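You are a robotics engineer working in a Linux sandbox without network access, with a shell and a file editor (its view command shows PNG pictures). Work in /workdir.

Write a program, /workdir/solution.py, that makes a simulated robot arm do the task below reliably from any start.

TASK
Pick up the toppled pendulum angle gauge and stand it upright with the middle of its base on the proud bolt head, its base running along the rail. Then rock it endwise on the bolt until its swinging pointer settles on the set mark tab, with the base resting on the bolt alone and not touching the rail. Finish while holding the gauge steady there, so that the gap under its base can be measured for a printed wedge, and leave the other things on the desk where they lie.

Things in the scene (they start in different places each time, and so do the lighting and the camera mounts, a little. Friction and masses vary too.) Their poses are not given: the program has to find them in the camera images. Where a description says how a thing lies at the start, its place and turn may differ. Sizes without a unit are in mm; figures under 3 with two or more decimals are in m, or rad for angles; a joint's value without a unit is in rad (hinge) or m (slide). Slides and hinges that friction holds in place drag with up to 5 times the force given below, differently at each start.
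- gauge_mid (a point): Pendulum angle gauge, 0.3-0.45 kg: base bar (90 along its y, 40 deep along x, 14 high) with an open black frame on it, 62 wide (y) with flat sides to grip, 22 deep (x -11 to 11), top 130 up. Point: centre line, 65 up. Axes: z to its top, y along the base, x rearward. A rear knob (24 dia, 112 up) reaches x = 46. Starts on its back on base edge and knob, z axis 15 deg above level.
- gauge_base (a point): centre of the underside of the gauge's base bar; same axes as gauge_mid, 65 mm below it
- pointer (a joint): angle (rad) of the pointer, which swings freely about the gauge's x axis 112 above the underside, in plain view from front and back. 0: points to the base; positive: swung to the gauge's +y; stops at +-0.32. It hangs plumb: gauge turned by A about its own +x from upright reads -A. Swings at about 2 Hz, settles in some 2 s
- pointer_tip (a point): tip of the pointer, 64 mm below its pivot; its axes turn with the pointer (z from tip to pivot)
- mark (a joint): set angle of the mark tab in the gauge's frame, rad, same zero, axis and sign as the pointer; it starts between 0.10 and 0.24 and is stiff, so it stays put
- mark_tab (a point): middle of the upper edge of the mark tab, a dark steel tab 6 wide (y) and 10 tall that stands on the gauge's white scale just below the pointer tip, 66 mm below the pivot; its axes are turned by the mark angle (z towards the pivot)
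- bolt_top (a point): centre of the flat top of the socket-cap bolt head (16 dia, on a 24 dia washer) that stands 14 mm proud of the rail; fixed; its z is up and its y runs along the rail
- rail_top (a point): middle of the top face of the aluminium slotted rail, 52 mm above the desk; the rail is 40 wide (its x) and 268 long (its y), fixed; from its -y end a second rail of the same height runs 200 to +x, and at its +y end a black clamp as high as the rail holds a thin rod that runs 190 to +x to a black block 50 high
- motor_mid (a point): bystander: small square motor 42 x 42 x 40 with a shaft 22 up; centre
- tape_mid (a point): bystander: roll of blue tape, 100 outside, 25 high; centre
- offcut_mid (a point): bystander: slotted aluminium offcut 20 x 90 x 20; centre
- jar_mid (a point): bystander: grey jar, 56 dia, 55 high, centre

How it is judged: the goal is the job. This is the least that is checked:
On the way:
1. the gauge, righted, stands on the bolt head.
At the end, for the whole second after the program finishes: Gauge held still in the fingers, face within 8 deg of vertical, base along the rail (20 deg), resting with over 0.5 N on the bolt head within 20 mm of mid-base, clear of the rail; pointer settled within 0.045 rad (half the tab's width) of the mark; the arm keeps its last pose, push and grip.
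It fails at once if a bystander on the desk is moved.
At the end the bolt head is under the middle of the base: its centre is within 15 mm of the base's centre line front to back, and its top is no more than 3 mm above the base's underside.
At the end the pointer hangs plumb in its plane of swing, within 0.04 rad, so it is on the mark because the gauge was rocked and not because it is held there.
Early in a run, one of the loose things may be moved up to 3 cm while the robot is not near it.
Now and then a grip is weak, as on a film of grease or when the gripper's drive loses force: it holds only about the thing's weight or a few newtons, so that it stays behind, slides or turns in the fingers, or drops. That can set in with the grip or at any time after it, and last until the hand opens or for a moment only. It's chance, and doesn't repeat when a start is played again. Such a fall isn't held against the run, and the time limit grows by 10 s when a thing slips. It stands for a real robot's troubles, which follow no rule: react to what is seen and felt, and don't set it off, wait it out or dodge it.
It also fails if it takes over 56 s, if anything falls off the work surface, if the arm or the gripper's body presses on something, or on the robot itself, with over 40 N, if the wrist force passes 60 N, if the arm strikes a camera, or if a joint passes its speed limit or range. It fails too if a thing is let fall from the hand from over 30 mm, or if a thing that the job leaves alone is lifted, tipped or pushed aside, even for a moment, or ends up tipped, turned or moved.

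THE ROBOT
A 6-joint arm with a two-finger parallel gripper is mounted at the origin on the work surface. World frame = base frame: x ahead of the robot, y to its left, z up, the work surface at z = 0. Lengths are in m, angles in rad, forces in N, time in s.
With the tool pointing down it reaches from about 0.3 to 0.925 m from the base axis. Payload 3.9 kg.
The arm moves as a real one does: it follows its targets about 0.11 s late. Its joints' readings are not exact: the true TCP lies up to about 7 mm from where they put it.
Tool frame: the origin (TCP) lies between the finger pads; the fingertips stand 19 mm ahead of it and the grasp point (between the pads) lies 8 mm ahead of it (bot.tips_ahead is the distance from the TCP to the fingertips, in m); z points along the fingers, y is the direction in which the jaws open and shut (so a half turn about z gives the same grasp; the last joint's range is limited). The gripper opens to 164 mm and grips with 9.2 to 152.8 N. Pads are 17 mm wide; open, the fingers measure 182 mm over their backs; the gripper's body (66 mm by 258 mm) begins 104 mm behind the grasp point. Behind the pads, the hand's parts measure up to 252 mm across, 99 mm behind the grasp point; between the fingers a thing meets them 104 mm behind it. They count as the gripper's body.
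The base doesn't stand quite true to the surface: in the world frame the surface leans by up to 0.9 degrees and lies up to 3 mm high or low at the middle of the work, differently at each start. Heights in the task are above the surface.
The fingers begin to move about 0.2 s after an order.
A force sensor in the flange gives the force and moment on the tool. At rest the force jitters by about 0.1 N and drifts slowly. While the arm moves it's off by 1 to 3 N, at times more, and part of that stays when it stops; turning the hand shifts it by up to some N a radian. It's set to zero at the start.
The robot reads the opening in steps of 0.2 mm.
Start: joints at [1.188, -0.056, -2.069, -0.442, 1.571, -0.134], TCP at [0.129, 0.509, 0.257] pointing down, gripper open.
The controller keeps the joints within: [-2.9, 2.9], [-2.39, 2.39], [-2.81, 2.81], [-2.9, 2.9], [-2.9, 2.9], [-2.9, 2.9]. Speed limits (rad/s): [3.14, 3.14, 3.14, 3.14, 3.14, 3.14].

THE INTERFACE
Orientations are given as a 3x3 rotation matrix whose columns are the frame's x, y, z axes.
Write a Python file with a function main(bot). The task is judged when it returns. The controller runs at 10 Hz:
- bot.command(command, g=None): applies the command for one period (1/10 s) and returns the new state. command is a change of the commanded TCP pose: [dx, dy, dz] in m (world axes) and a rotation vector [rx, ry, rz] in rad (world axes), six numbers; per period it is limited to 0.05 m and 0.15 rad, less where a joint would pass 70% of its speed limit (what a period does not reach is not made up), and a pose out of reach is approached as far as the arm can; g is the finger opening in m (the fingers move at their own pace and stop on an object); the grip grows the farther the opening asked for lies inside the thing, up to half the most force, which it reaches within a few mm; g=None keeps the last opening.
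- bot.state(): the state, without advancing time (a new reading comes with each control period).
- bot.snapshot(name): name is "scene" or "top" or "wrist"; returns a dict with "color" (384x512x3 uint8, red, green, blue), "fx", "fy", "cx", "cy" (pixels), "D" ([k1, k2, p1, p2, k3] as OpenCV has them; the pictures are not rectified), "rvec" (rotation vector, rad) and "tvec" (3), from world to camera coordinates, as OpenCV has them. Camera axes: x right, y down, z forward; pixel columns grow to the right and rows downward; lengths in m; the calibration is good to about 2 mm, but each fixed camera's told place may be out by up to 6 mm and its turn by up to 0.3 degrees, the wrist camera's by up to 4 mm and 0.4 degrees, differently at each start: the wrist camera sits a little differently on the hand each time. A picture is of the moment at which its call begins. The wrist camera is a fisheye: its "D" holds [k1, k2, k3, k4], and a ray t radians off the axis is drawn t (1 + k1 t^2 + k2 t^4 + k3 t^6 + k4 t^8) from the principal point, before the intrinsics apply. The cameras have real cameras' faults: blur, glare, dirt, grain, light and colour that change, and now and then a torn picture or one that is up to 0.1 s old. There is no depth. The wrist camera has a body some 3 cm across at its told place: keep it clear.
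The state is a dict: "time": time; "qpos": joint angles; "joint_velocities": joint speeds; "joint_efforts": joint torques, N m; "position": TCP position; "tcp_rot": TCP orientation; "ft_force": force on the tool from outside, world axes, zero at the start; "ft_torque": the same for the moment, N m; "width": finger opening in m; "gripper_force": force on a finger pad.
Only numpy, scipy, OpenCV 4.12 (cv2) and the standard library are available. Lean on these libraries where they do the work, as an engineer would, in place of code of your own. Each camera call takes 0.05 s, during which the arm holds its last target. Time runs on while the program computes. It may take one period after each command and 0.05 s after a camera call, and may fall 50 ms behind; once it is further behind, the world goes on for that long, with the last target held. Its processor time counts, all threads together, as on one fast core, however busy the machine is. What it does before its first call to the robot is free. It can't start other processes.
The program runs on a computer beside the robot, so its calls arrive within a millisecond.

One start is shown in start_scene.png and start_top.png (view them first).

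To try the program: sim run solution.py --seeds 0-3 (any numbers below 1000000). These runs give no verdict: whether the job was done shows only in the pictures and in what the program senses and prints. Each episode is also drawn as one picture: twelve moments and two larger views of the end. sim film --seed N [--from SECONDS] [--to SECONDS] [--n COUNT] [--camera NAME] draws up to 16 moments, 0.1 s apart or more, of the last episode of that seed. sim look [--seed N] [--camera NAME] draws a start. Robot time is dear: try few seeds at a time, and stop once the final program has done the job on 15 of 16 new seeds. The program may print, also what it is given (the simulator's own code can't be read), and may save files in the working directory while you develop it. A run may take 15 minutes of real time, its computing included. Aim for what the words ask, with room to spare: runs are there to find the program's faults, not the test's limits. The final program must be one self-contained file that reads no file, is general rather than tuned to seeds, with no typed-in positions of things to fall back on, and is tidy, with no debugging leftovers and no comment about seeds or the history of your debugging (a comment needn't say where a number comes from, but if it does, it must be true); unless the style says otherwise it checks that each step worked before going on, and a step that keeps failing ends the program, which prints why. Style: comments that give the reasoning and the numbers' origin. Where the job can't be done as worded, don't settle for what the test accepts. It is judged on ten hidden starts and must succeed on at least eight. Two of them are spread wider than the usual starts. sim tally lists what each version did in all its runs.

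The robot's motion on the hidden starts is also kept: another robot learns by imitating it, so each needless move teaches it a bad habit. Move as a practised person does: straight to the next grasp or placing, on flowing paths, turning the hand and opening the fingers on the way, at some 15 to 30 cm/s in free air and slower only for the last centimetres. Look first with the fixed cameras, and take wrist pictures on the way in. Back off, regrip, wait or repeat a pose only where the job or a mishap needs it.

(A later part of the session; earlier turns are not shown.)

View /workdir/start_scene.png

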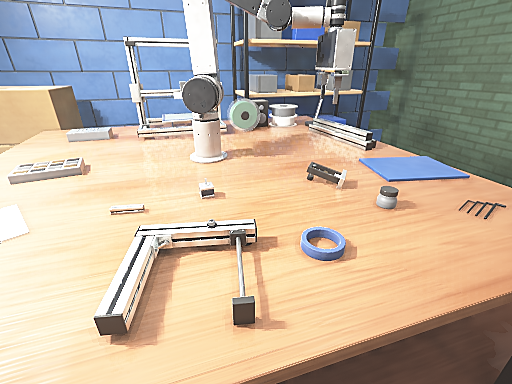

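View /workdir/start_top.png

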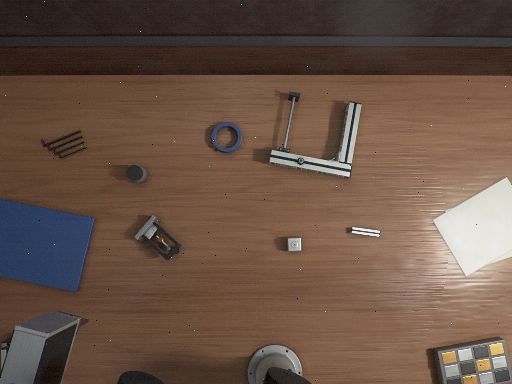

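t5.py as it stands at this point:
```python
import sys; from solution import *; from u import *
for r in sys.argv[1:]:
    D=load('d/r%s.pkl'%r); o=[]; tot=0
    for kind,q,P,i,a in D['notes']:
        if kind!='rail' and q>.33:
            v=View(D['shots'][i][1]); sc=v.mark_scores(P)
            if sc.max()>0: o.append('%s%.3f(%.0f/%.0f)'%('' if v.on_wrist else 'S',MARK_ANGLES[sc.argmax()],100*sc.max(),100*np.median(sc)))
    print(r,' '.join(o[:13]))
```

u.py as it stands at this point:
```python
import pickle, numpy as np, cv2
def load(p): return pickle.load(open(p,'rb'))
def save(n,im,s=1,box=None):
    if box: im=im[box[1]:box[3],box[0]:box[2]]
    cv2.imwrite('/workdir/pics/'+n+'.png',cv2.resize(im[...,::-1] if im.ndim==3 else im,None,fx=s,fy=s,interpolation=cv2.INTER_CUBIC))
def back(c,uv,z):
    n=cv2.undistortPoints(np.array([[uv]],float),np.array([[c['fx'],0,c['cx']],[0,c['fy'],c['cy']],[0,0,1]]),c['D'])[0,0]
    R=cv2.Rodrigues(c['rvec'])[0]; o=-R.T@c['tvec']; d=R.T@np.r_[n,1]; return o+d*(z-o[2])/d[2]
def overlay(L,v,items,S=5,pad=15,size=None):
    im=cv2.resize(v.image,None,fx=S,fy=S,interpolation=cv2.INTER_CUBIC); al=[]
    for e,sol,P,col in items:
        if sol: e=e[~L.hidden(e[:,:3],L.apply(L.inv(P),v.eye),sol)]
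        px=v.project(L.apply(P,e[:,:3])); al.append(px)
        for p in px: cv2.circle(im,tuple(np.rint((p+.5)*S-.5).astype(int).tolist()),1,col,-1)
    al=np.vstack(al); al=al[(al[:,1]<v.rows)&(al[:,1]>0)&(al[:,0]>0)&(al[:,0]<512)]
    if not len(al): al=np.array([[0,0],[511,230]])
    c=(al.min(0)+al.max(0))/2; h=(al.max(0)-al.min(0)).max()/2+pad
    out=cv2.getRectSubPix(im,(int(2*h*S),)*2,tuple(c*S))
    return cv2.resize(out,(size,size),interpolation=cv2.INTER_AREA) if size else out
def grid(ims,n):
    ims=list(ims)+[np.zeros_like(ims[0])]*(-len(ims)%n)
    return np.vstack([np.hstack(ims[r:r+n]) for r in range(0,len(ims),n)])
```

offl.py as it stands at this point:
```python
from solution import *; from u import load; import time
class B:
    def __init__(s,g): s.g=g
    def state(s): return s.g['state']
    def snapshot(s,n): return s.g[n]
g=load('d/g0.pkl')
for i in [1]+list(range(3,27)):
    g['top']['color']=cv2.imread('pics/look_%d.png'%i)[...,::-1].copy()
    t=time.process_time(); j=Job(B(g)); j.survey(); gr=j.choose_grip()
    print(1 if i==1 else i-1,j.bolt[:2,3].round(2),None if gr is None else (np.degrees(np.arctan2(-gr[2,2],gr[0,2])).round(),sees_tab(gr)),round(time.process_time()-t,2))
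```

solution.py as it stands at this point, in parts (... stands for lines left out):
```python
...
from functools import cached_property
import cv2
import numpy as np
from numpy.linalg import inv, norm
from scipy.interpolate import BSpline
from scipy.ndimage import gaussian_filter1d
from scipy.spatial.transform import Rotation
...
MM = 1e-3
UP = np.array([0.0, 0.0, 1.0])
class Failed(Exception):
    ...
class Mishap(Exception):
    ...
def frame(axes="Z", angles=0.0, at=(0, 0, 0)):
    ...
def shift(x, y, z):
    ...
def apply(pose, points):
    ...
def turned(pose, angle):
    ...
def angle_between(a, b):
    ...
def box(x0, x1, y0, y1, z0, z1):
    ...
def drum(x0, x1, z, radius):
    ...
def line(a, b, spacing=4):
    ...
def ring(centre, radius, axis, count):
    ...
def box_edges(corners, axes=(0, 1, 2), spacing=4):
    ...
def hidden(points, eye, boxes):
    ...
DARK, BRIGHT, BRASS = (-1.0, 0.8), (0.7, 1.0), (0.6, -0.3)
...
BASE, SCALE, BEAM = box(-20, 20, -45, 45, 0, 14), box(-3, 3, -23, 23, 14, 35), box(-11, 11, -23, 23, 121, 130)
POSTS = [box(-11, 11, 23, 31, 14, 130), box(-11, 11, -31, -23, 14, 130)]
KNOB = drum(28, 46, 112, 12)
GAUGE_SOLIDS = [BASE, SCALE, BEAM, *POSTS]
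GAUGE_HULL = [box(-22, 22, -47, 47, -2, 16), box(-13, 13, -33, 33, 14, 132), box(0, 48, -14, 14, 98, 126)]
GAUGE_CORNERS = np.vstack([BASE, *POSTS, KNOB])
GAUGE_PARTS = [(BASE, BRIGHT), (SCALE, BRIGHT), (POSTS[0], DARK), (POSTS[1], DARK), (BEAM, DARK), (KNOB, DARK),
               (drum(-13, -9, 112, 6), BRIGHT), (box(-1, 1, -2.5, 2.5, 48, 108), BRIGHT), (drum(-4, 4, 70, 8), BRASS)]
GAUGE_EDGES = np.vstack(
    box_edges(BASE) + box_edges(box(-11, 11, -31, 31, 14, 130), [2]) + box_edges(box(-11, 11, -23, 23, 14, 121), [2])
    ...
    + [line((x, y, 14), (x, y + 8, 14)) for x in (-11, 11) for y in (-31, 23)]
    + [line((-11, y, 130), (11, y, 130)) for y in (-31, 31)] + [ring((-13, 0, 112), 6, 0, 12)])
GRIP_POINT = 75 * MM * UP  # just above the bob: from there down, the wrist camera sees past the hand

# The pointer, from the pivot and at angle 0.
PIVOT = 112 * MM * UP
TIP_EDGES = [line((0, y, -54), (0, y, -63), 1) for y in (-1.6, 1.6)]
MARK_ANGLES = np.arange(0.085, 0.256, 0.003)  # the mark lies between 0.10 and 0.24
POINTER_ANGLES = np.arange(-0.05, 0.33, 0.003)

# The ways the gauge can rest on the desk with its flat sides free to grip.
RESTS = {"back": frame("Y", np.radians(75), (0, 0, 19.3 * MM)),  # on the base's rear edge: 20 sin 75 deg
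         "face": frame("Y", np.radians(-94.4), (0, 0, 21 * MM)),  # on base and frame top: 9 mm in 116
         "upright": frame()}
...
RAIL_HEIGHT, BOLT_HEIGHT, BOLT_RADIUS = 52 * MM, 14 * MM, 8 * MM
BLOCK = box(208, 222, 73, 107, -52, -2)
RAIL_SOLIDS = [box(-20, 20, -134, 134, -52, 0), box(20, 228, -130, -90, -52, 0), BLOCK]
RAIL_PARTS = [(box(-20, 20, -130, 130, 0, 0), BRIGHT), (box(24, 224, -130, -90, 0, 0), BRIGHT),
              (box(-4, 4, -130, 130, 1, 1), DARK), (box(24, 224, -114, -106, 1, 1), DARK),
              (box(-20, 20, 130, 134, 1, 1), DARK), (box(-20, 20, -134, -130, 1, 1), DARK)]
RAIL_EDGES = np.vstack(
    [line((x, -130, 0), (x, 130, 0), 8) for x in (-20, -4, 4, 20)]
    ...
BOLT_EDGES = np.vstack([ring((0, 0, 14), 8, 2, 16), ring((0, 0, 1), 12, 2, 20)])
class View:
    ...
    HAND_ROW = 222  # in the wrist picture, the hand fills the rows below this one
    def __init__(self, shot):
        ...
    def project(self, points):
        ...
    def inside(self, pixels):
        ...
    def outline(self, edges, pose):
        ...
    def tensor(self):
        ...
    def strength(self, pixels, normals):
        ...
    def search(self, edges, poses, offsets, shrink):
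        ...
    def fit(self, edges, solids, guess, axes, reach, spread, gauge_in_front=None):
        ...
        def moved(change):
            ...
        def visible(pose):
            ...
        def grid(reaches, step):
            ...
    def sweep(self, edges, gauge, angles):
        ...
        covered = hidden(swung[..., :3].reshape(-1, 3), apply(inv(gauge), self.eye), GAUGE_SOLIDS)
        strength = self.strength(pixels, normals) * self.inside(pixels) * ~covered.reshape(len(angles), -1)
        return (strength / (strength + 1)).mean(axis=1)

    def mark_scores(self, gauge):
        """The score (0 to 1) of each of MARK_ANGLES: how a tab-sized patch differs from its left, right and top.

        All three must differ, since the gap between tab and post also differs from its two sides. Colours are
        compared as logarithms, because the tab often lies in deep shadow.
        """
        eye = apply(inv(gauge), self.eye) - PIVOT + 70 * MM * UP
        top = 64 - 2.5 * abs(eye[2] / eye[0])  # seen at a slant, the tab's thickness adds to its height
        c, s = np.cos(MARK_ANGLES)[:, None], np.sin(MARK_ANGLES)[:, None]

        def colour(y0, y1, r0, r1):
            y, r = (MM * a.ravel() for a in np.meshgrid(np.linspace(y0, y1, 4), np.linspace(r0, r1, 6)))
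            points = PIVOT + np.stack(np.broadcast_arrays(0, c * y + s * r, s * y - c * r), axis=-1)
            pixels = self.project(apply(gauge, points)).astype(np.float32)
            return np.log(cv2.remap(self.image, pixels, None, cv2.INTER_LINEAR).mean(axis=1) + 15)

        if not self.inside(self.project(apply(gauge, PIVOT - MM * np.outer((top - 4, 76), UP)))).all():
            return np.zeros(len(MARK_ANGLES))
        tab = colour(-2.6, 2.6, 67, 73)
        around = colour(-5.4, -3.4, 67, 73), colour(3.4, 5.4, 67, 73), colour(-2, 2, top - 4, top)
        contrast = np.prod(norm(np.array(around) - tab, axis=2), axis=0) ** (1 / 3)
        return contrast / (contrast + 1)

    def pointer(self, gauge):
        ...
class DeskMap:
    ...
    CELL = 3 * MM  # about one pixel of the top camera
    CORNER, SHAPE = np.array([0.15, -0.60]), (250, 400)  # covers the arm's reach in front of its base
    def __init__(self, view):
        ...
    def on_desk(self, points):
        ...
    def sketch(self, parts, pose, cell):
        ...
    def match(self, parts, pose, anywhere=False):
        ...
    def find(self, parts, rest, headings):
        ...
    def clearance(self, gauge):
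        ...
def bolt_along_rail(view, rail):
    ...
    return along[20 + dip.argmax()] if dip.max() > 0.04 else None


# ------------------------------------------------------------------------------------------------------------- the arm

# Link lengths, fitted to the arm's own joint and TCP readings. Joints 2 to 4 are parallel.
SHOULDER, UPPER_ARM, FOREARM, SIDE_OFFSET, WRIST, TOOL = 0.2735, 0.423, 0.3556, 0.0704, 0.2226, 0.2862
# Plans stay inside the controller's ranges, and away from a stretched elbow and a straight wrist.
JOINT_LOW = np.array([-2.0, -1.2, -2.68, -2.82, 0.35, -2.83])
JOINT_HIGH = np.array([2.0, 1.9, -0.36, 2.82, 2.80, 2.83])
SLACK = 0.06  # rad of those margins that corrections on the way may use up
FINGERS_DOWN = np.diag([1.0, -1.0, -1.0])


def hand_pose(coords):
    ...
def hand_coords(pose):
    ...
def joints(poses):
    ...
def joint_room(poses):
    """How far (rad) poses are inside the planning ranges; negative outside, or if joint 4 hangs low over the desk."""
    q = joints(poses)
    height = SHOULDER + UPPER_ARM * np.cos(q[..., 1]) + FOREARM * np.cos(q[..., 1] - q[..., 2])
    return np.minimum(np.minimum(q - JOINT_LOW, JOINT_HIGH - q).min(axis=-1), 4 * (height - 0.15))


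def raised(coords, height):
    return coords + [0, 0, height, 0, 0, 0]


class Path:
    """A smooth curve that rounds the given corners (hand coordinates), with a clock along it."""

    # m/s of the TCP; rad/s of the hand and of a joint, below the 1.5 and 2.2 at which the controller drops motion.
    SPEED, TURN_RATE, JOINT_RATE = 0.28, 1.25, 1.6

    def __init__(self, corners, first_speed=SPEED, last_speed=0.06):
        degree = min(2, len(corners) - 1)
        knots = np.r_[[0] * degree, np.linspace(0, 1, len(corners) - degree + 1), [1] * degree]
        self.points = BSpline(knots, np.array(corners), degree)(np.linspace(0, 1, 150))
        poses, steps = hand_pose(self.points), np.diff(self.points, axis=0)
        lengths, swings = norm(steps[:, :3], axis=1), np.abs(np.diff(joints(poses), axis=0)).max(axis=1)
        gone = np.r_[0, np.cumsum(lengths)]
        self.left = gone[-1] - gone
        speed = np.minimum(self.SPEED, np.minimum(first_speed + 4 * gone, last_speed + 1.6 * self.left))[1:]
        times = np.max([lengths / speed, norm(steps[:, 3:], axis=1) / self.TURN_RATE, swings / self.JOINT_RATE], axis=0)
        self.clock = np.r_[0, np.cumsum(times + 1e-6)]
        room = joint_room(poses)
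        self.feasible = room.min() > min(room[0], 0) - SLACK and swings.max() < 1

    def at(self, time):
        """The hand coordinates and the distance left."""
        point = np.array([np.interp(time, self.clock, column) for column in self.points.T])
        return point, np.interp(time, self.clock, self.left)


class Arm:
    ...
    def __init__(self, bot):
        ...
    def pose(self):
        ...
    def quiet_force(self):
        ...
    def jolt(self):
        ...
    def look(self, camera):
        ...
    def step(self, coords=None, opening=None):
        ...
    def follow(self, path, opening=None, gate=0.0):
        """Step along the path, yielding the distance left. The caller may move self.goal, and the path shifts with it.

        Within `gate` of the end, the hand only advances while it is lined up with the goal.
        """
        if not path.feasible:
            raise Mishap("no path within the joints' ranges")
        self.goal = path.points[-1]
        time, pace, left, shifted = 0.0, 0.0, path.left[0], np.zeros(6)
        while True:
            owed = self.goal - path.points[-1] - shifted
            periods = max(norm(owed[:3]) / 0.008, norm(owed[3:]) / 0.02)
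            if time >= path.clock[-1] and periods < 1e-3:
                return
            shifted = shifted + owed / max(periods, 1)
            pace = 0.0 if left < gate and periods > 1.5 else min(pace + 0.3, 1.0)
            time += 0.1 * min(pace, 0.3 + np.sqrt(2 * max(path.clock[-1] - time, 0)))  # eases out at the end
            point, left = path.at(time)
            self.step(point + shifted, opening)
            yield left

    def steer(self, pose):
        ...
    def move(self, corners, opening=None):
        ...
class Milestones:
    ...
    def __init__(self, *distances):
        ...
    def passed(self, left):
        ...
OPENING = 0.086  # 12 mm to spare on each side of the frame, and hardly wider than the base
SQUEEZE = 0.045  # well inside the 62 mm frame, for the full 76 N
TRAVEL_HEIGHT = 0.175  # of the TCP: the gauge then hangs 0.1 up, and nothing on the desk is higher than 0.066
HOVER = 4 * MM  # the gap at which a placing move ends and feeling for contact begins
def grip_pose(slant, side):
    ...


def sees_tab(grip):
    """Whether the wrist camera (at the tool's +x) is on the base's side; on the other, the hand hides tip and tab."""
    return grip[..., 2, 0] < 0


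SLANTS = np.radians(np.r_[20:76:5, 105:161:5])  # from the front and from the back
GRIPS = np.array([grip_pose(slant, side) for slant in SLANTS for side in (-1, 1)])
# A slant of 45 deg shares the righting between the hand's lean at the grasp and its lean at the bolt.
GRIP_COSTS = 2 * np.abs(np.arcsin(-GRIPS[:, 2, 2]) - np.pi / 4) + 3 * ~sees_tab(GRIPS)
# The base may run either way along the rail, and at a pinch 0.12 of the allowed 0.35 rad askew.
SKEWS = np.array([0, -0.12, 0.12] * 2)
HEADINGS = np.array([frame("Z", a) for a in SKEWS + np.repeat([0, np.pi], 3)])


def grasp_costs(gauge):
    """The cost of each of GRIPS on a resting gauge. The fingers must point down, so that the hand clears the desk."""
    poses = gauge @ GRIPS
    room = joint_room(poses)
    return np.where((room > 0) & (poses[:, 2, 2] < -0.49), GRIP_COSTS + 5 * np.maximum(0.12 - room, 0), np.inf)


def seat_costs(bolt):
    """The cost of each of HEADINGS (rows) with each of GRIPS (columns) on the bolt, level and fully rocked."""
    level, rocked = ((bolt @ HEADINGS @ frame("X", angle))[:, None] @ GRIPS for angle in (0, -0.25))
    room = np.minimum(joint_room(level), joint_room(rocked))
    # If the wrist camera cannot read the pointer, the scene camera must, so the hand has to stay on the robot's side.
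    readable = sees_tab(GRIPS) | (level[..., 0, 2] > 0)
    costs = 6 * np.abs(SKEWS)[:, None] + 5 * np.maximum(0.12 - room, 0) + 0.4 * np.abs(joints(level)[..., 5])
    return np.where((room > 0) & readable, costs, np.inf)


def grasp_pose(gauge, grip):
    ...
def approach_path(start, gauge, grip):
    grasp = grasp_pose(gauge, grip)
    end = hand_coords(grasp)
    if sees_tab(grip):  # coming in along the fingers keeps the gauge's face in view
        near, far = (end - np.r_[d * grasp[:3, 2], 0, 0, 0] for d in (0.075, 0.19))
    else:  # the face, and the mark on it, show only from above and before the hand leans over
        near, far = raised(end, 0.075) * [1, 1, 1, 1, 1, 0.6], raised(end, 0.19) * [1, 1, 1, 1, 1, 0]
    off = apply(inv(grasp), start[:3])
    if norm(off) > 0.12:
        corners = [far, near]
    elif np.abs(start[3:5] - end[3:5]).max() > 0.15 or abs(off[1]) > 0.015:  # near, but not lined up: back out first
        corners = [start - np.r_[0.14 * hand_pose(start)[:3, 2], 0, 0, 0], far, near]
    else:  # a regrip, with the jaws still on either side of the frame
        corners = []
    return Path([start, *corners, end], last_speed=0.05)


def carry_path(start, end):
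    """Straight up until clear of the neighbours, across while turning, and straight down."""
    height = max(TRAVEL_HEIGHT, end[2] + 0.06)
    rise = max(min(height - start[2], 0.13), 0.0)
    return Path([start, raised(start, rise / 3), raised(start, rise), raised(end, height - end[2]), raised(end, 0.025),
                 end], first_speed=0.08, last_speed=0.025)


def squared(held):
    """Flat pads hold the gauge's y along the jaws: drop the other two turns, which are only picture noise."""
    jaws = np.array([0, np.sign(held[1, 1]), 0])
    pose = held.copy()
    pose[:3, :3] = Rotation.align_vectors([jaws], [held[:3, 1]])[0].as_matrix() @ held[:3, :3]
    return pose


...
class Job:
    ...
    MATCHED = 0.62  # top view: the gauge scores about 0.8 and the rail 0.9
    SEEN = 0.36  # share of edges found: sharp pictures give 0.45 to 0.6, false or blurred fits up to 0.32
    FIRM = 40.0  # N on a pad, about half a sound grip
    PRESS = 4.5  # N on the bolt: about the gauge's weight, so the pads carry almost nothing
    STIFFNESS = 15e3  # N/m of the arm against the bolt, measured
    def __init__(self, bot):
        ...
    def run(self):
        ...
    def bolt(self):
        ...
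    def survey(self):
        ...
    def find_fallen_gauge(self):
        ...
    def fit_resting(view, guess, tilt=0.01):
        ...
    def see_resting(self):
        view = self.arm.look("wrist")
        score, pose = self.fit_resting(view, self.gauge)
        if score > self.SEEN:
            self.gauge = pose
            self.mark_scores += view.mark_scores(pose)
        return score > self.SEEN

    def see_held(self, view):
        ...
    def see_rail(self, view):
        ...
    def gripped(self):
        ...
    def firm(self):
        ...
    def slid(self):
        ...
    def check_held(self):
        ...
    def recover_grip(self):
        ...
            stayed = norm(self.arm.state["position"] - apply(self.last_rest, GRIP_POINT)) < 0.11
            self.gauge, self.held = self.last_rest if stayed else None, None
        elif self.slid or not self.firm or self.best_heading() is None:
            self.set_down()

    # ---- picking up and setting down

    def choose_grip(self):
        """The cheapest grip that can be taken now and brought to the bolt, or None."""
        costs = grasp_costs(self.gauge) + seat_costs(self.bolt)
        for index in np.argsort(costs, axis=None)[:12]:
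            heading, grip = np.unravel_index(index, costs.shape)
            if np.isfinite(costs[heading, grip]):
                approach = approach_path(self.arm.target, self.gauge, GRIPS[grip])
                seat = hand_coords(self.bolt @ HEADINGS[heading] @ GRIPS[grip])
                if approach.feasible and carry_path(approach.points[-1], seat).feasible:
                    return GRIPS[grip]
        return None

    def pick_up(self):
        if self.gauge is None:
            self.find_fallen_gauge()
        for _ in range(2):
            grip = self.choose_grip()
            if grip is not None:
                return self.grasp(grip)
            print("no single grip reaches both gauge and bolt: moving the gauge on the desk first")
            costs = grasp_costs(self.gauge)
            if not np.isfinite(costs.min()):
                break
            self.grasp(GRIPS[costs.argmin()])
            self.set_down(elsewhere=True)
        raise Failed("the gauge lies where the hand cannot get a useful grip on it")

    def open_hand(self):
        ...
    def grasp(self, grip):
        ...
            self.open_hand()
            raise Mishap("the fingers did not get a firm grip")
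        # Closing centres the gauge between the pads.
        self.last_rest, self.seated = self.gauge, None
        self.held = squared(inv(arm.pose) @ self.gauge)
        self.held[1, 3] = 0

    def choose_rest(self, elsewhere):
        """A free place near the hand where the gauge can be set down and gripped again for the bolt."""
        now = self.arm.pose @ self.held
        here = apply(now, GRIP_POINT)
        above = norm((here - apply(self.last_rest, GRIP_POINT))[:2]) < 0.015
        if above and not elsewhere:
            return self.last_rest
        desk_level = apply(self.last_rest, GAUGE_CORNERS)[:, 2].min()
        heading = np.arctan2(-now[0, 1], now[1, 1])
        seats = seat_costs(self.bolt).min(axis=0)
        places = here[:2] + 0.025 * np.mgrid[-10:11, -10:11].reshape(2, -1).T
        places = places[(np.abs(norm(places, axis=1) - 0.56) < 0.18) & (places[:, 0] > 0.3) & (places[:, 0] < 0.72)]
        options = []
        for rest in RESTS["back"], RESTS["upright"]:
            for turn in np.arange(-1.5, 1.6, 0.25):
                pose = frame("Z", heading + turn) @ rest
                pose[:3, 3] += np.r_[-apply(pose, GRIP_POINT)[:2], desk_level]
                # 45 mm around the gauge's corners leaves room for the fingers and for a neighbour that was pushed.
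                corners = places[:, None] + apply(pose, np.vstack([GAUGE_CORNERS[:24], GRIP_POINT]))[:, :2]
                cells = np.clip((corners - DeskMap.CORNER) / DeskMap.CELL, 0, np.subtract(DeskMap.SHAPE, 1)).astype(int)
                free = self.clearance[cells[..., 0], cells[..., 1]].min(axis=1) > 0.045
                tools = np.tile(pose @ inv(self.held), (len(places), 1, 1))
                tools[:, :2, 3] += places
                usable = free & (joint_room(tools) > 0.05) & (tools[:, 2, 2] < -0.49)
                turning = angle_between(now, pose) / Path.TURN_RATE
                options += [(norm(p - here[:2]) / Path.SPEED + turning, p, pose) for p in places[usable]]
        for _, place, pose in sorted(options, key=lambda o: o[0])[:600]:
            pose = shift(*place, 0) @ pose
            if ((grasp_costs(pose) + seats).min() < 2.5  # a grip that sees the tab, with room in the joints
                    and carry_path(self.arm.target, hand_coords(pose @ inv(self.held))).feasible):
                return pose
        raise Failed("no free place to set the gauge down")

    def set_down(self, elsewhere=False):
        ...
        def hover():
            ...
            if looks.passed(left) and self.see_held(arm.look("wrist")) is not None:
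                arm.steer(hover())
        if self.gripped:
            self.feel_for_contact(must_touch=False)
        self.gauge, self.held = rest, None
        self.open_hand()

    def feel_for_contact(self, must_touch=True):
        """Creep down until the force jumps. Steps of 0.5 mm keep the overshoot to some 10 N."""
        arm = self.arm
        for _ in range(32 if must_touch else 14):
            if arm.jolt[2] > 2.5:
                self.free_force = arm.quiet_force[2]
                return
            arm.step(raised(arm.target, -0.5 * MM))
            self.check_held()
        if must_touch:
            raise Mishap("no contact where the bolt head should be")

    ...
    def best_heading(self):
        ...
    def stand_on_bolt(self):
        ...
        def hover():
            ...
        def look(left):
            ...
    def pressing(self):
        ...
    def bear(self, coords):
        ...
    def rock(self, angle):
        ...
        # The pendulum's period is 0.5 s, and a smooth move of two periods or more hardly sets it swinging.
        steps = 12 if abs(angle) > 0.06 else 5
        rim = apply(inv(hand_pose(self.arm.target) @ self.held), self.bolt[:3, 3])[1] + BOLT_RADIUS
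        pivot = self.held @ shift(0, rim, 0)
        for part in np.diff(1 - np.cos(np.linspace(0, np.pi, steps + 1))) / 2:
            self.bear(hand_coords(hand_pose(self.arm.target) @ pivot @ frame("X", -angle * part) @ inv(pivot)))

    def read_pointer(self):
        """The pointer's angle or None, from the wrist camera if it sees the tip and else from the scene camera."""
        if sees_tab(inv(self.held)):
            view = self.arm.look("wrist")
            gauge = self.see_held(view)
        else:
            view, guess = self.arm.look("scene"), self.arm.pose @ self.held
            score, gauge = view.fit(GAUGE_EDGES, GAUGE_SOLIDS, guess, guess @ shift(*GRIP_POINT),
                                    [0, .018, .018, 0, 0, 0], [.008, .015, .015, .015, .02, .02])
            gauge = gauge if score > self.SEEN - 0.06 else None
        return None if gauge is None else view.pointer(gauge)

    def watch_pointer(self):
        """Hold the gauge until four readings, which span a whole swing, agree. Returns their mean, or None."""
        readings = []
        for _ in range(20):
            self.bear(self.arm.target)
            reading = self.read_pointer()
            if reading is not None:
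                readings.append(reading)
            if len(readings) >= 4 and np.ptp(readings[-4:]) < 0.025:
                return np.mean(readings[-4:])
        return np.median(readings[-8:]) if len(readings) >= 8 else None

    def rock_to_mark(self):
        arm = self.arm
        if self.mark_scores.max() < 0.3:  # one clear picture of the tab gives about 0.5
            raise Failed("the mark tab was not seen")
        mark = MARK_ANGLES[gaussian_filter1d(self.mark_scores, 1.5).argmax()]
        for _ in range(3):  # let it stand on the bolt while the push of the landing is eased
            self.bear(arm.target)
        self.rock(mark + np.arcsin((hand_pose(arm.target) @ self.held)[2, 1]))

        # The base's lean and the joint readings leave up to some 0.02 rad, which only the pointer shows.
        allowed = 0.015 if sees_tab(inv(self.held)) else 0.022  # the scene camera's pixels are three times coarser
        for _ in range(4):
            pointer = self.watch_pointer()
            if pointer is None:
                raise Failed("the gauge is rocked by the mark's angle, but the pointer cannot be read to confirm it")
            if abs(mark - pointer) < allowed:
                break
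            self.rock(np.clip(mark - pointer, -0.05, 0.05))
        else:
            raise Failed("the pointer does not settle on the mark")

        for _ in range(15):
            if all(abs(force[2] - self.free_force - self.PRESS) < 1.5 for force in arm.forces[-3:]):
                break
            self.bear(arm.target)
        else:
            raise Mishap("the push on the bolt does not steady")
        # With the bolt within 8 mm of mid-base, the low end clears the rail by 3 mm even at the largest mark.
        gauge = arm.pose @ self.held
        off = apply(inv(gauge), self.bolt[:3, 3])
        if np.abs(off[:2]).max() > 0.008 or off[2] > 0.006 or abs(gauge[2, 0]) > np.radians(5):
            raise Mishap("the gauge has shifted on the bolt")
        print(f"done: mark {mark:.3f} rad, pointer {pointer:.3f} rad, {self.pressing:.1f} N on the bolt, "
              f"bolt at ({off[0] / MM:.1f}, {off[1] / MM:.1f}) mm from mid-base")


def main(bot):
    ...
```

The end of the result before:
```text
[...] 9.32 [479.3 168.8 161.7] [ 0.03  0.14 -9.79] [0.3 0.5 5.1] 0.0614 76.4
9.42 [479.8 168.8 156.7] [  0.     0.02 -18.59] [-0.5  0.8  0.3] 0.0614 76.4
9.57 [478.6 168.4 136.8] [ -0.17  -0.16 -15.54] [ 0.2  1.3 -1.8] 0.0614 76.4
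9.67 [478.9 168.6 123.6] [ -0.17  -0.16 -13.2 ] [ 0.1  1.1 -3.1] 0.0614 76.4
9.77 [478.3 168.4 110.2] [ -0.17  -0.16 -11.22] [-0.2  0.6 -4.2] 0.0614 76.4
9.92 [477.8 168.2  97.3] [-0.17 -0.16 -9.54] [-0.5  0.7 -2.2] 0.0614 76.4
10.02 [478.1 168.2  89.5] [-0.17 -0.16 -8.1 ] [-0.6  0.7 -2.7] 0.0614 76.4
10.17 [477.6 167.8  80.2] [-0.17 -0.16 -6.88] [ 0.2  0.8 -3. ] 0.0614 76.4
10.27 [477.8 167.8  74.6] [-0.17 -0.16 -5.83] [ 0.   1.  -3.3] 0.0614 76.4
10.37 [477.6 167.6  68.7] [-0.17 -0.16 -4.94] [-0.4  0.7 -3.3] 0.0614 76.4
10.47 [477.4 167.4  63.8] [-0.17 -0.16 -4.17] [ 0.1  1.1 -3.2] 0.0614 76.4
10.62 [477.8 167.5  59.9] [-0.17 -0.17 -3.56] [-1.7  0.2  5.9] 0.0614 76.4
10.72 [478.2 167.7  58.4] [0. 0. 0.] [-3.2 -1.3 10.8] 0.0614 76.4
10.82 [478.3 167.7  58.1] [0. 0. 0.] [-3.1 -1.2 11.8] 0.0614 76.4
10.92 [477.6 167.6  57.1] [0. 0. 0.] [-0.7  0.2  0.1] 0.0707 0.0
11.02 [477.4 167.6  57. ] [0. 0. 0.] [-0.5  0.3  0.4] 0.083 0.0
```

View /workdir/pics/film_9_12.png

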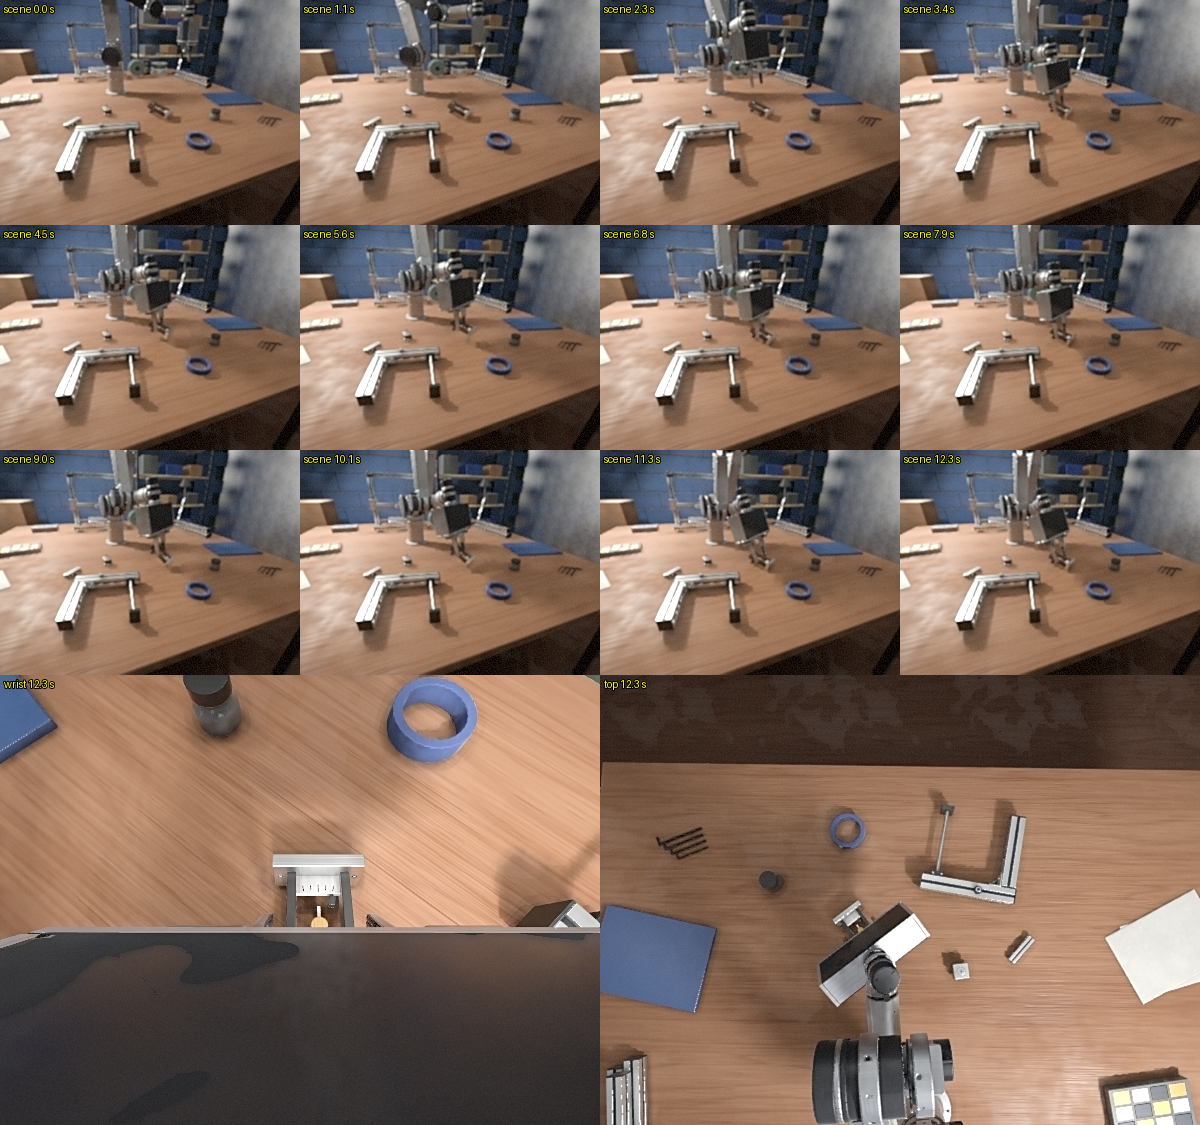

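```bash
cd /workdir; python3 - <<'E'
s=open('solution.py').read()
def rep(a,b):
    global s
    assert s.count(a)==1,a
    s=s.replace(a,b)
rep('''        All three must differ, since the gap between tab and post also differs from its two sides. Colours are
        compared as logarithms, because the tab often lies in deep shadow.''','''        All three must differ in the same way: a shadow's edge does not, nor does the gap between tab and post. In
        deep shadow only the tint tells steel from wood, so it counts more than the lightness.''')
rep('''            return np.log(cv2.remap(self.image, pixels, None, cv2.INTER_LINEAR).mean(axis=1) + 15)''',
'''            logs = np.log(cv2.remap(self.image, pixels, None, cv2.INTER_LINEAR).mean(axis=1) + 15)
            return np.column_stack([logs.mean(axis=1), 2 * (logs[:, 0] - logs[:, 2])])''')
rep('''        contrast = np.prod(norm(np.array(around) - tab, axis=2), axis=0) ** (1 / 3)
        return contrast / (contrast + 1)''','''        changes = np.array(around) - tab
        way = (changes / (norm(changes, axis=2, keepdims=True) + 1e-6)).mean(axis=0)
        contrast = np.prod(np.maximum((changes * way).sum(axis=2), 0), axis=0) ** (1 / 3)
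        return contrast / (contrast + 1)''')
open('solution.py','w').write(s)
E
python3 t5.py 0 1 2 3 4; python3 - <<'E'
from solution import *; from u import *
log,p=load('d/ex1.pkl'); G=DeskMap(View(load('d/g0.pkl')['top'])).find(GAUGE_PARTS,RESTS['back'],24)[1]
for i in range(4):
    v=View(p[i]['wrist']); q,G=Job.fit_resting(v,G); sc=v.mark_scores(G); print(round(q,2),MARK_ANGLES[sc.argmax()].round(3),sc.max().round(2),np.median(sc).round(2))
v=View(p[9]['scene']); s=p[9]['state']; T=shift(*s['position']); T[:3,:3]=s['tcp_rot']; g=T@inv(shift(0,0,-.025)@grip_pose(np.pi/4,1))
q,G=v.fit(GAUGE_EDGES,GAUGE_SOLIDS,g,g@shift(*GRIP_POINT),[0,.018,.018,0,0,0],[.008,.015,.015,.015,.02,.02]); sc=v.mark_scores(G); print(round(q,2),MARK_ANGLES[sc.argmax()].round(3),sc.max().round(2),v.pointer(G))
E
```

```text
0 0.175(52/0) 0.178(52/0) 0.184(52/9)
1 0.136(52/22) 0.130(54/28) 0.130(57/28) 0.136(53/0) 0.139(61/11) 0.139(63/0) 0.139(60/5) 0.136(60/0) 0.136(59/0) 0.139(63/0)
2 0.181(40/12) 0.085(32/17) 0.094(33/12) S0.208(42/0) S0.208(42/0) S0.205(44/0) S0.208(43/0)
3 0.112(7/0) 0.127(34/0) 0.124(33/0) 0.118(43/0) 0.121(47/7) 0.121(58/7) 0.127(56/0) 0.124(56/10) 0.124(44/4) 0.124(48/6) 0.124(57/9) 0.124(57/8) 0.124(57/4)
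4 0.196(58/0) 0.199(54/0) 0.193(58/0) 0.193(53/0) 0.193(53/0) 0.193(52/0) 0.193(51/0) 0.193(60/0) 0.145(17/0) 0.199(55/7) 0.199(54/4) 0.199(54/0) 0.199(55/0)
0.44 0.223 0.35 0.0
0.53 0.223 0.41 0.0
0.53 0.1 0.22 0.0
0.59 0.085 0.0 0.0
0.35 0.232 0.49 0.09700000000000013
```

```bash
cd /workdir; cat > ed.py <<'E'
s=open('/workdir/solution.py').read()
def rep(a,b):
    global s
    assert s.count(a)==1,(s.count(a),a)
    s=s.replace(a,b)
def between(a,b,new):
    global s
    i=s.index(a); j=s.index(b,i); s=s[:i]+new+s[j:]
def done(): open('/workdir/solution.py','w').write(s)
E
python3 - <<'E'
from ed import *
rep('''        top = 64 - 2.5 * abs(eye[2] / eye[0])  # seen at a slant, the tab's thickness adds to its height
''','''        slope = abs(eye[2] / eye[0])
        top = 64 - 2.5 * slope  # seen from above, the tab's thickness adds to its height
        if slope > 1.25 or not self.inside(self.project(apply(gauge, PIVOT - MM * np.outer((top - 4, 76), UP)))).all():
            return np.zeros(len(MARK_ANGLES))  # out of view, or so steep a view that the bob crowds it
''')
rep('''        if not self.inside(self.project(apply(gauge, PIVOT - MM * np.outer((top - 4, 76), UP)))).all():
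            return np.zeros(len(MARK_ANGLES))
''','')
rep("np.arange(0.085, 0.256, 0.003)","np.arange(0.09, 0.251, 0.003)")
between("# Plans stay inside","SLACK =",'''# Plans stay inside the controller's ranges, 17 mm short of a stretched elbow and away from a straight wrist.
JOINT_LOW = np.array([-2.0, -1.2, -2.73, -2.82, 0.35, -2.83])
JOINT_HIGH = np.array([2.0, 1.9, -0.42, 2.82, 2.80, 2.83])
''')
rep('''    return np.minimum(np.minimum(q - JOINT_LOW, JOINT_HIGH - q).min(axis=-1), 4 * (height - 0.15))''',
'''    below_high = (JOINT_HIGH - q) * [1, 1, 0.25, 1, 1, 1]  # near full stretch, much elbow angle buys little reach
    return np.minimum(np.minimum(q - JOINT_LOW, below_high).min(axis=-1), 4 * (height - 0.15))''')
between("        speed = np.minimum(self.SPEED","    def at(self",'''        # Slow at the ends and in tight bends, and no sudden changes of speed in between.
        ways = steps[:, :3] / (lengths[:, None] + 1e-12)
        radius = lengths / (np.r_[0, norm(np.diff(ways, axis=0), axis=1)] + 1e-9)
        speed = np.minimum(first_speed + 4 * gone, last_speed + 1.6 * self.left)[1:]
        speed = np.minimum(speed, np.clip(np.sqrt(self.ACCELERATION * radius), 0.02, self.SPEED))
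        speed = np.sqrt((speed ** 2 + 2 * self.ACCELERATION * np.abs(gone[1:, None] - gone[1:])).min(axis=1))
        times = np.max([lengths / speed, norm(steps[:, 3:], axis=1) / self.TURN_RATE, swings / self.JOINT_RATE], axis=0)
        self.clock = np.r_[0, np.cumsum(times + 1e-6)]
        room = joint_room(poses)
        self.room = room.min() - min(room[0], 0) if swings.max() < 1 else -np.inf  # a jump is joint 6 wrapping round

''')
rep("    SPEED, TURN_RATE, JOINT_RATE = 0.28, 1.25, 1.6\n","    SPEED, TURN_RATE, JOINT_RATE = 0.28, 1.25, 1.6\n    ACCELERATION = 1.0  # m/s^2: a tenth of gravity keeps the pointer off its stops\n")
rep("if not path.feasible:","if path.room < -SLACK:")
rep("norm(owed[3:]) / 0.02)","norm(owed[3:]) / 0.025)")
rep('''        near, far = (end - np.r_[d * grasp[:3, 2], 0, 0, 0] for d in (0.075, 0.19))
''','''        near, far = (end - np.r_[d * grasp[:3, 2], 0, 0, 0] for d in (0.075, 0.19))
        if joint_room(hand_pose(far)) < 0.1:  # too cramped that far back: come in steeper and lean over later
            far = raised(near, 0.1) * [1, 1, 1, 1, 1, 0.5]
''')
between("def carry_path","def squared",'''def carry_path(start, end, height=TRAVEL_HEIGHT):
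    """Straight up until clear of the neighbours, across while turning, and straight down."""
    height = max(height, end[2] + 0.06)
    rise = np.clip(height - start[2], 0, 0.13)
    return Path([start, raised(start, rise / 3), raised(start, rise), raised(end, height - end[2]), raised(end, 0.025),
                 end], first_speed=0.08, last_speed=0.025)


''')
between("    def choose_grip","    def pick_up",'''    def choose_grip(self, gauge, start):
        """The cheapest grip that the hand can take from the start and bring to the bolt, or None."""
        costs = grasp_costs(gauge) + seat_costs(self.bolt)
        for grip in np.argsort(costs.min(axis=0))[:8]:
            heading = costs[:, grip].argmin()
            if np.isfinite(costs[heading, grip]):
                approach = approach_path(start, gauge, GRIPS[grip])
                carry = carry_path(approach.points[-1], hand_coords(self.bolt @ HEADINGS[heading] @ GRIPS[grip]))
                if min(approach.room, carry.room) > -SLACK / 3:
                    return GRIPS[grip]
        return None

''')
rep("grip = self.choose_grip()","grip = self.choose_grip(self.gauge, self.arm.target)")
between("    def choose_rest","    def feel_for_contact",'''    def is_free(self, points):
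        """45 mm around a point leaves room for the fingers, and for a neighbour that was pushed since the survey."""
        cells = np.clip((points[..., :2] - DeskMap.CORNER) / DeskMap.CELL, 0, np.subtract(DeskMap.SHAPE, 1)).astype(int)
        return self.clearance[cells[..., 0], cells[..., 1]] > 0.045

    def choose_rest(self):
        """The quickest free place to set the gauge down such that it can be gripped well for the bolt; and the path."""
        now = self.arm.pose @ self.held
        here, heading = apply(now, GRIP_POINT)[:2], np.arctan2(-now[0, 1], now[1, 1])
        desk_level = apply(self.last_rest, GAUGE_CORNERS)[:, 2].min()
        places = here + 0.025 * np.mgrid[-10:11, -10:11].reshape(2, -1).T
        places = places[(np.abs(norm(places, axis=1) - 0.56) < 0.18) & (places[:, 0] > 0.3) & (places[:, 0] < 0.72)]
        footprint = np.vstack([BASE, *POSTS, GRIP_POINT])
        options = []
        for rest in RESTS["back"], RESTS["upright"]:
            for turn in np.arange(-1.5, 1.6, 0.25):
                pose = frame("Z", heading + turn) @ rest
                pose[:3, 3] += np.r_[-apply(pose, GRIP_POINT)[:2], desk_level]
                tools = np.tile(pose @ inv(self.held), (len(places), 1, 1))
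                tools[:, :2, 3] += places
                free = self.is_free(places[:, None] + apply(pose, footprint)[:, :2]).all(axis=1)
                usable = free & (joint_room(tools) > 0.05) & (tools[:, 2, 2] < -0.49)
                turning = angle_between(now, pose) / Path.TURN_RATE
                options += [(norm(p - here) / Path.SPEED + turning, p, pose) for p in places[usable]]
        seats = seat_costs(self.bolt).min(axis=0)
        for _, place, pose in sorted(options, key=lambda o: o[0])[:600]:
            pose = shift(*place, 0) @ pose
            if (grasp_costs(pose, margin=0.08) + seats).min() > 2.5:  # only grips that see the tab cost less
                continue
            end = hand_coords(shift(0, 0, HOVER) @ pose @ inv(self.held))
            way = np.linspace(apply(now, footprint), apply(pose, footprint), 10)
            path = carry_path(self.arm.target, end, 0 if self.is_free(way).all() else TRAVEL_HEIGHT)
            if path.room > -SLACK / 3 and self.choose_grip(pose, end) is not None:
                return pose, path
        raise Failed("no free place to set the gauge down")

    def set_down(self, elsewhere=False):
        """Put the gauge on the desk and let go: back where it came from, if it is still above that place."""
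        arm = self.arm

        def hover():
            return shift(0, 0, HOVER) @ rest @ inv(self.held)

        rest = self.last_rest
        put_back = not elsewhere and norm((arm.pose[:3, 3] - hover()[:3, 3])[:2]) < 0.03
        if put_back:
            path = Path([arm.target, hand_coords(hover())], last_speed=0.025)
        else:
            rest, path = self.choose_rest()
        looks = Milestones(0.1, 0.06, 0.035, 0.015)
        for left in arm.follow(path, gate=0.035):
            if left < 0.04 and arm.jolt[2] > 6:
                break
            self.check_held()
            if looks.passed(left) and self.see_held(arm.look("wrist")) is not None:
                arm.steer(hover())
        self.feel_for_contact(must_touch=False)
        self.gauge, self.held = rest, None
        self.open_hand()

''')
rep("def grasp_costs(gauge):","def grasp_costs(gauge, margin=0.0):")
rep("    room = joint_room(poses)\n    return np.where((room > 0) &","    room = joint_room(poses)\n    return np.where((room > margin) &")
rep("self.mark_scores += view.mark_scores(pose)","self.mark_scores += 0.5 * view.mark_scores(pose)  # farther off, and in its own shadow")
between("    def read_pointer","        if sees_tab(inv(self.held)):\n            view",'''    def read_scale(self):
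        """Add to the evidence on the mark, and return the pointer's angle or None.

        The wrist camera does this if it sees the tab, and else the scene camera.
        """
''')
rep("        return None if gauge is None else view.pointer(gauge)\n",'''        if gauge is None:
            return None
        self.mark_scores += view.mark_scores(gauge)
        return view.pointer(gauge)

    @property
    def mark(self):
        if self.mark_scores.max() < 0.3:  # one clear picture of the tab gives about 0.5
            raise Failed("the mark tab was not seen")
        return MARK_ANGLES[gaussian_filter1d(self.mark_scores, 1.5).argmax()]
''')
rep("reading = self.read_pointer()","reading = self.read_scale()")
between("        if self.mark_scores.max() < 0.3:  # one clear picture of the tab gives about 0.5\n            raise Failed(\"the mark tab was not seen\")\n        mark =","        # The base's lean",'''        for _ in range(3):  # let it stand on the bolt while the push of the landing is eased
            self.bear(arm.target)
            if not sees_tab(inv(self.held)):
                self.read_scale()
        self.rock(self.mark + np.arcsin((hand_pose(arm.target) @ self.held)[2, 1]))

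''')
rep("abs(mark - pointer) < allowed","abs(self.mark - pointer) < allowed")
rep("np.clip(mark - pointer","np.clip(self.mark - pointer")
rep("done: mark {mark:.3f}","done: mark {self.mark:.3f}")
done()
E
sed -i 's/j.choose_grip()/j.choose_grip(j.gauge,j.home)/' offl.py; python3 offl.py | grep -v "45.0), np.True"
cat > mc.py <<'E'
from solution import *; from u import load; from collections import Counter
g=load('d/g0.pkl')
class B:
    def state(s): return g['state']
j=Job(B()); rng=np.random.default_rng(0); C=Counter(); T=[]
for wide in (0,.04):
  C=Counter()
  for i in range(400):
    G=frame('Z',rng.uniform(-np.pi,np.pi))@RESTS['back']; G[:2,3]+=np.array([rng.uniform(.42-wide,.63+wide),rng.uniform(.12-wide,.31+wide)])-apply(G,[0,0,.065])[:2]
    j.rail=frame('Z',rng.uniform(-.26,.26),(rng.uniform(.48-wide,.68+wide),rng.uniform(-.22-wide,-.08+wide),.052)); j.bolt_y=rng.uniform(-.05,.05)
    gr=j.choose_grip(G,j.home); C[None if gr is None else bool(sees_tab(gr))]+=1
    if gr is None:
        C['nograsp']+=not np.isfinite(grasp_costs(G).min()); C['noseat']+=not np.isfinite(seat_costs(j.bolt).min()); C['noseatlow']+=not seat_costs(j.bolt).min(0)[sees_tab(GRIPS)].min()<2
        k=grasp_costs(G).argmin(); C['badappr']+=approach_path(j.home,G,GRIPS[k]).room<-SLACK
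  print(C)
E
python3 mc.py
```

```text
3 [ 0.65 -0.14] (np.float64(55.0), np.True_) 0.37
7 [ 0.64 -0.05] (np.float64(50.0), np.True_) 0.44
12 [ 0.61 -0.16] (np.float64(40.0), np.True_) 0.39
13 [ 0.66 -0.04] (np.float64(50.0), np.True_) 0.43
14 [ 0.63 -0.07] (np.float64(50.0), np.True_) 0.36
15 [ 0.62 -0.27] (np.float64(55.0), np.True_) 0.39
16 [ 0.64 -0.27] (np.float64(60.0), np.True_) 0.46
17 [ 0.62 -0.26] None 0.42
21 [ 0.57 -0.05] (np.float64(50.0), np.False_) 0.39
22 [ 0.6  -0.22] (np.float64(50.0), np.True_) 0.36
23 [ 0.68 -0.14] (np.float64(55.0), np.True_) 0.29
Counter({True: 330, False: 62, None: 8, 'badappr': np.int64(1), 'nograsp': 0, 'noseat': 0, 'noseatlow': 0})
Counter({True: 321, False: 54, None: 25, 'nograsp': 2, 'badappr': np.int64(2), 'noseat': 0, 'noseatlow': 0})
```

```bash
cd /workdir; python3 - <<'E'
from ed import *
rep("np.r_[20:76:5, 105:161:5]","np.r_[5:76:5, 105:176:5]")
rep("    return np.where((room > 0) & readable, costs, np.inf)","    clear = level[..., 2, 2] < -0.3  # fingers at least 20 deg down keep the hand and its camera off the rod and rails\n    return np.where((room > 0) & readable & clear, costs, np.inf)")
rep('''            if not np.isfinite(costs.min()):
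                break
            self.grasp(GRIPS[costs.argmin()])
''','''            grip = next((GRIPS[k] for k in np.argsort(costs) if np.isfinite(costs[k])
                         and approach_path(self.arm.target, self.gauge, GRIPS[k]).room > -SLACK / 3), None)
            if grip is None:
                break
            self.grasp(grip)
''')
rep("costs = grasp_costs(self.gauge)\n","costs = grasp_costs(self.gauge, margin=0.04)\n")
done()
E
cat solution.py dbg.py > dev.py; sim run dev.py --seeds 0,1,12,17,21 | grep -v drawn
```

```text
seed 0: ran (15.15 s, 0.25 s of it while the program computed)
  peaks (forces smoothed over 0.04 s; joint_speed as a share of its limit): {'wrist_N': 7.18, 'joint_speed': 0.51}
  printed:
    done: mark 0.237 rad, pointer 0.258 rad, 4.7 N on the bolt, bolt at (-0.3, -1.0) mm from mid-base
    log 7 0.0 grasp slant 45 low 0 | 4.1 stand_on_bolt  | 8.2 feel_for_contact  | 9.9 rock 0.246, contact dz -1.1 | 11.2 watch_pointer 
    q r55 g20 g40 g52 g53 g52 g57 g66 r23 g62 r21 g56 r41 g55 r44 g39 g39 g39 g43 g44 g43 g44 g43 g44 g44 g45 g45 g43
    marks 0.126(10) 0.225(13) 0.222(18) 0.249(44) 0.249(52) 0.240(43) 0.237(54) 0.237(53) 0.237(55) 0.237(49) 0.234(52) 0.234(58) 0.231(51) 0.231(52) 0.231(50) 0.231(51)
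    ptr 0.022 0.022 0.025 - 0.262 - 0.244 - 0.184 0.259 0.259 0.259 0.256
seed 1: ran (13.79 s, 0.24 s of it while the program computed)
  peaks (forces smoothed over 0.04 s; joint_speed as a share of its limit): {'wrist_N': 9.65, 'joint_speed': 0.42}
  printed:
    done: mark 0.180 rad, pointer 0.181 rad, 5.1 N on the bolt, bolt at (-0.3, 0.3) mm from mid-base
    log 6 0.0 grasp slant 45 low 1 | 4.7 stand_on_bolt  | 8.4 feel_for_contact  | 9.6 rock 0.180, contact dz 0.3 | 10.8 watch_pointer  | 11.3 rock 0.018, contact dz 1.1 | 11.9 watch_pointer 
    q r55 g22 g46 g50 g53 g48 g59 g47 r23 g50 r30 g50 r57 g53 r56 g53 g53 g53 g53 g52 g52 g52 g52
    marks 0.168(47) 0.177(48) 0.180(49) 0.177(58) 0.180(57) 0.183(54) 0.180(47) 0.180(45) 0.180(44) 0.180(41) 0.180(41) 0.180(41) 0.180(41) 0.180(42) 0.180(42) 0.180(42) 0.180(42)
    ptr 0.160 0.163 0.163 0.163 0.181 0.181 0.181 0.181
seed 12: ran (15.4 s, 0.2 s of it while the program computed)
  peaks (forces smoothed over 0.04 s; joint_speed as a share of its limit): {'wrist_N': 6.73, 'joint_speed': 0.58}
  printed:
    done: mark 0.186 rad, pointer 0.199 rad, 4.3 N on the bolt, bolt at (-0.1, -0.4) mm from mid-base
    log 5 0.0 grasp slant 40 low 0 | 5.5 stand_on_bolt  | 9.9 feel_for_contact  | 11.6 rock 0.192, contact dz -0.7 | 12.8 watch_pointer 
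    q r54 g28 g53 g52 g60 g64 g70 g63 r49 g62 r50 g63 r52 g61 r56 g41 g41 g41 g40 g39 g39 g39
    marks 0.189(46) 0.090(43) 0.186(56) 0.192(44) 0.195(43) 0.195(44) 0.174(41) 0.177(43) 0.177(43) 0.177(43)
    ptr 0.043 0.049 0.046 0.199 0.199 0.199 0.199
seed 17: ran (17.73 s, 0.33 s of it while the program computed)
  peaks (forces smoothed over 0.04 s; joint_speed as a share of its limit): {'wrist_N': 6.38, 'joint_speed': 0.5}
  printed:
    no single grip reaches both gauge and bolt: moving the gauge on the desk first
    4.5 s: the gauge has left the fingers
    done: mark 0.159 rad, pointer 0.155 rad, 5.3 N on the bolt, bolt at (-0.6, -1.0) mm from mid-base
    log 8 0.0 grasp slant 30 low 1 | 4.0 set_down  | 4.6 grasp slant 40 low 1 | 6.7 stand_on_bolt  | 11.9 feel_for_contact  | 13.5 rock 0.159, contact dz -1.2 | 14.7 watch_pointer  | 15.3 rock -0.025, contact dz -1.7 | 15.8 watch_pointer 
    q r52 g28 g55 g58 g60 g49 g59 g59 g58 g62 g56 r40 g61 r43 g60 r58 g60 r60 g60 g61 g61 g61 g62 g62 g61 g61
    marks 0.159(47) 0.156(46) 0.159(49) 0.159(51) 0.159(50) 0.159(55) 0.156(53) 0.159(60) 0.162(56) 0.162(56) 0.162(61) 0.162(59) 0.162(59) 0.162(59) 0.162(60) 0.162(60) 0.162(60) 0.162(60) 0.162(60)
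    ptr 0.184 0.184 0.184 0.184 0.154 0.154 0.154 0.157
seed 21: ran (13.89 s, 0.19 s of it while the program computed)
  peaks (forces smoothed over 0.04 s; joint_speed as a share of its limit): {'wrist_N': 6.57, 'joint_speed': 0.59}
  printed:
    done: mark 0.201 rad, pointer 0.188 rad, 4.3 N on the bolt, bolt at (-0.3, -0.5) mm from mid-base
    log 9 0.0 grasp slant 50 low 0 | 4.5 stand_on_bolt  | 8.1 feel_for_contact  | 9.6 rock 0.198, contact dz 0.0 | 10.9 watch_pointer 
    q r54 g18 g51 g48 g48 g54 g55 g67 r26 g63 r38 g58 r65 g62 r67 g43 g43 g43 g44 g44 g44 g44
    marks 0.180(40) 0.090(29) 0.090(27) 0.201(47) 0.201(47) 0.201(47) 0.204(42) 0.204(44) 0.204(44) 0.204(43)
    ptr -0.008 -0.008 -0.008 0.190 0.187 0.187 0.187
5 run
```

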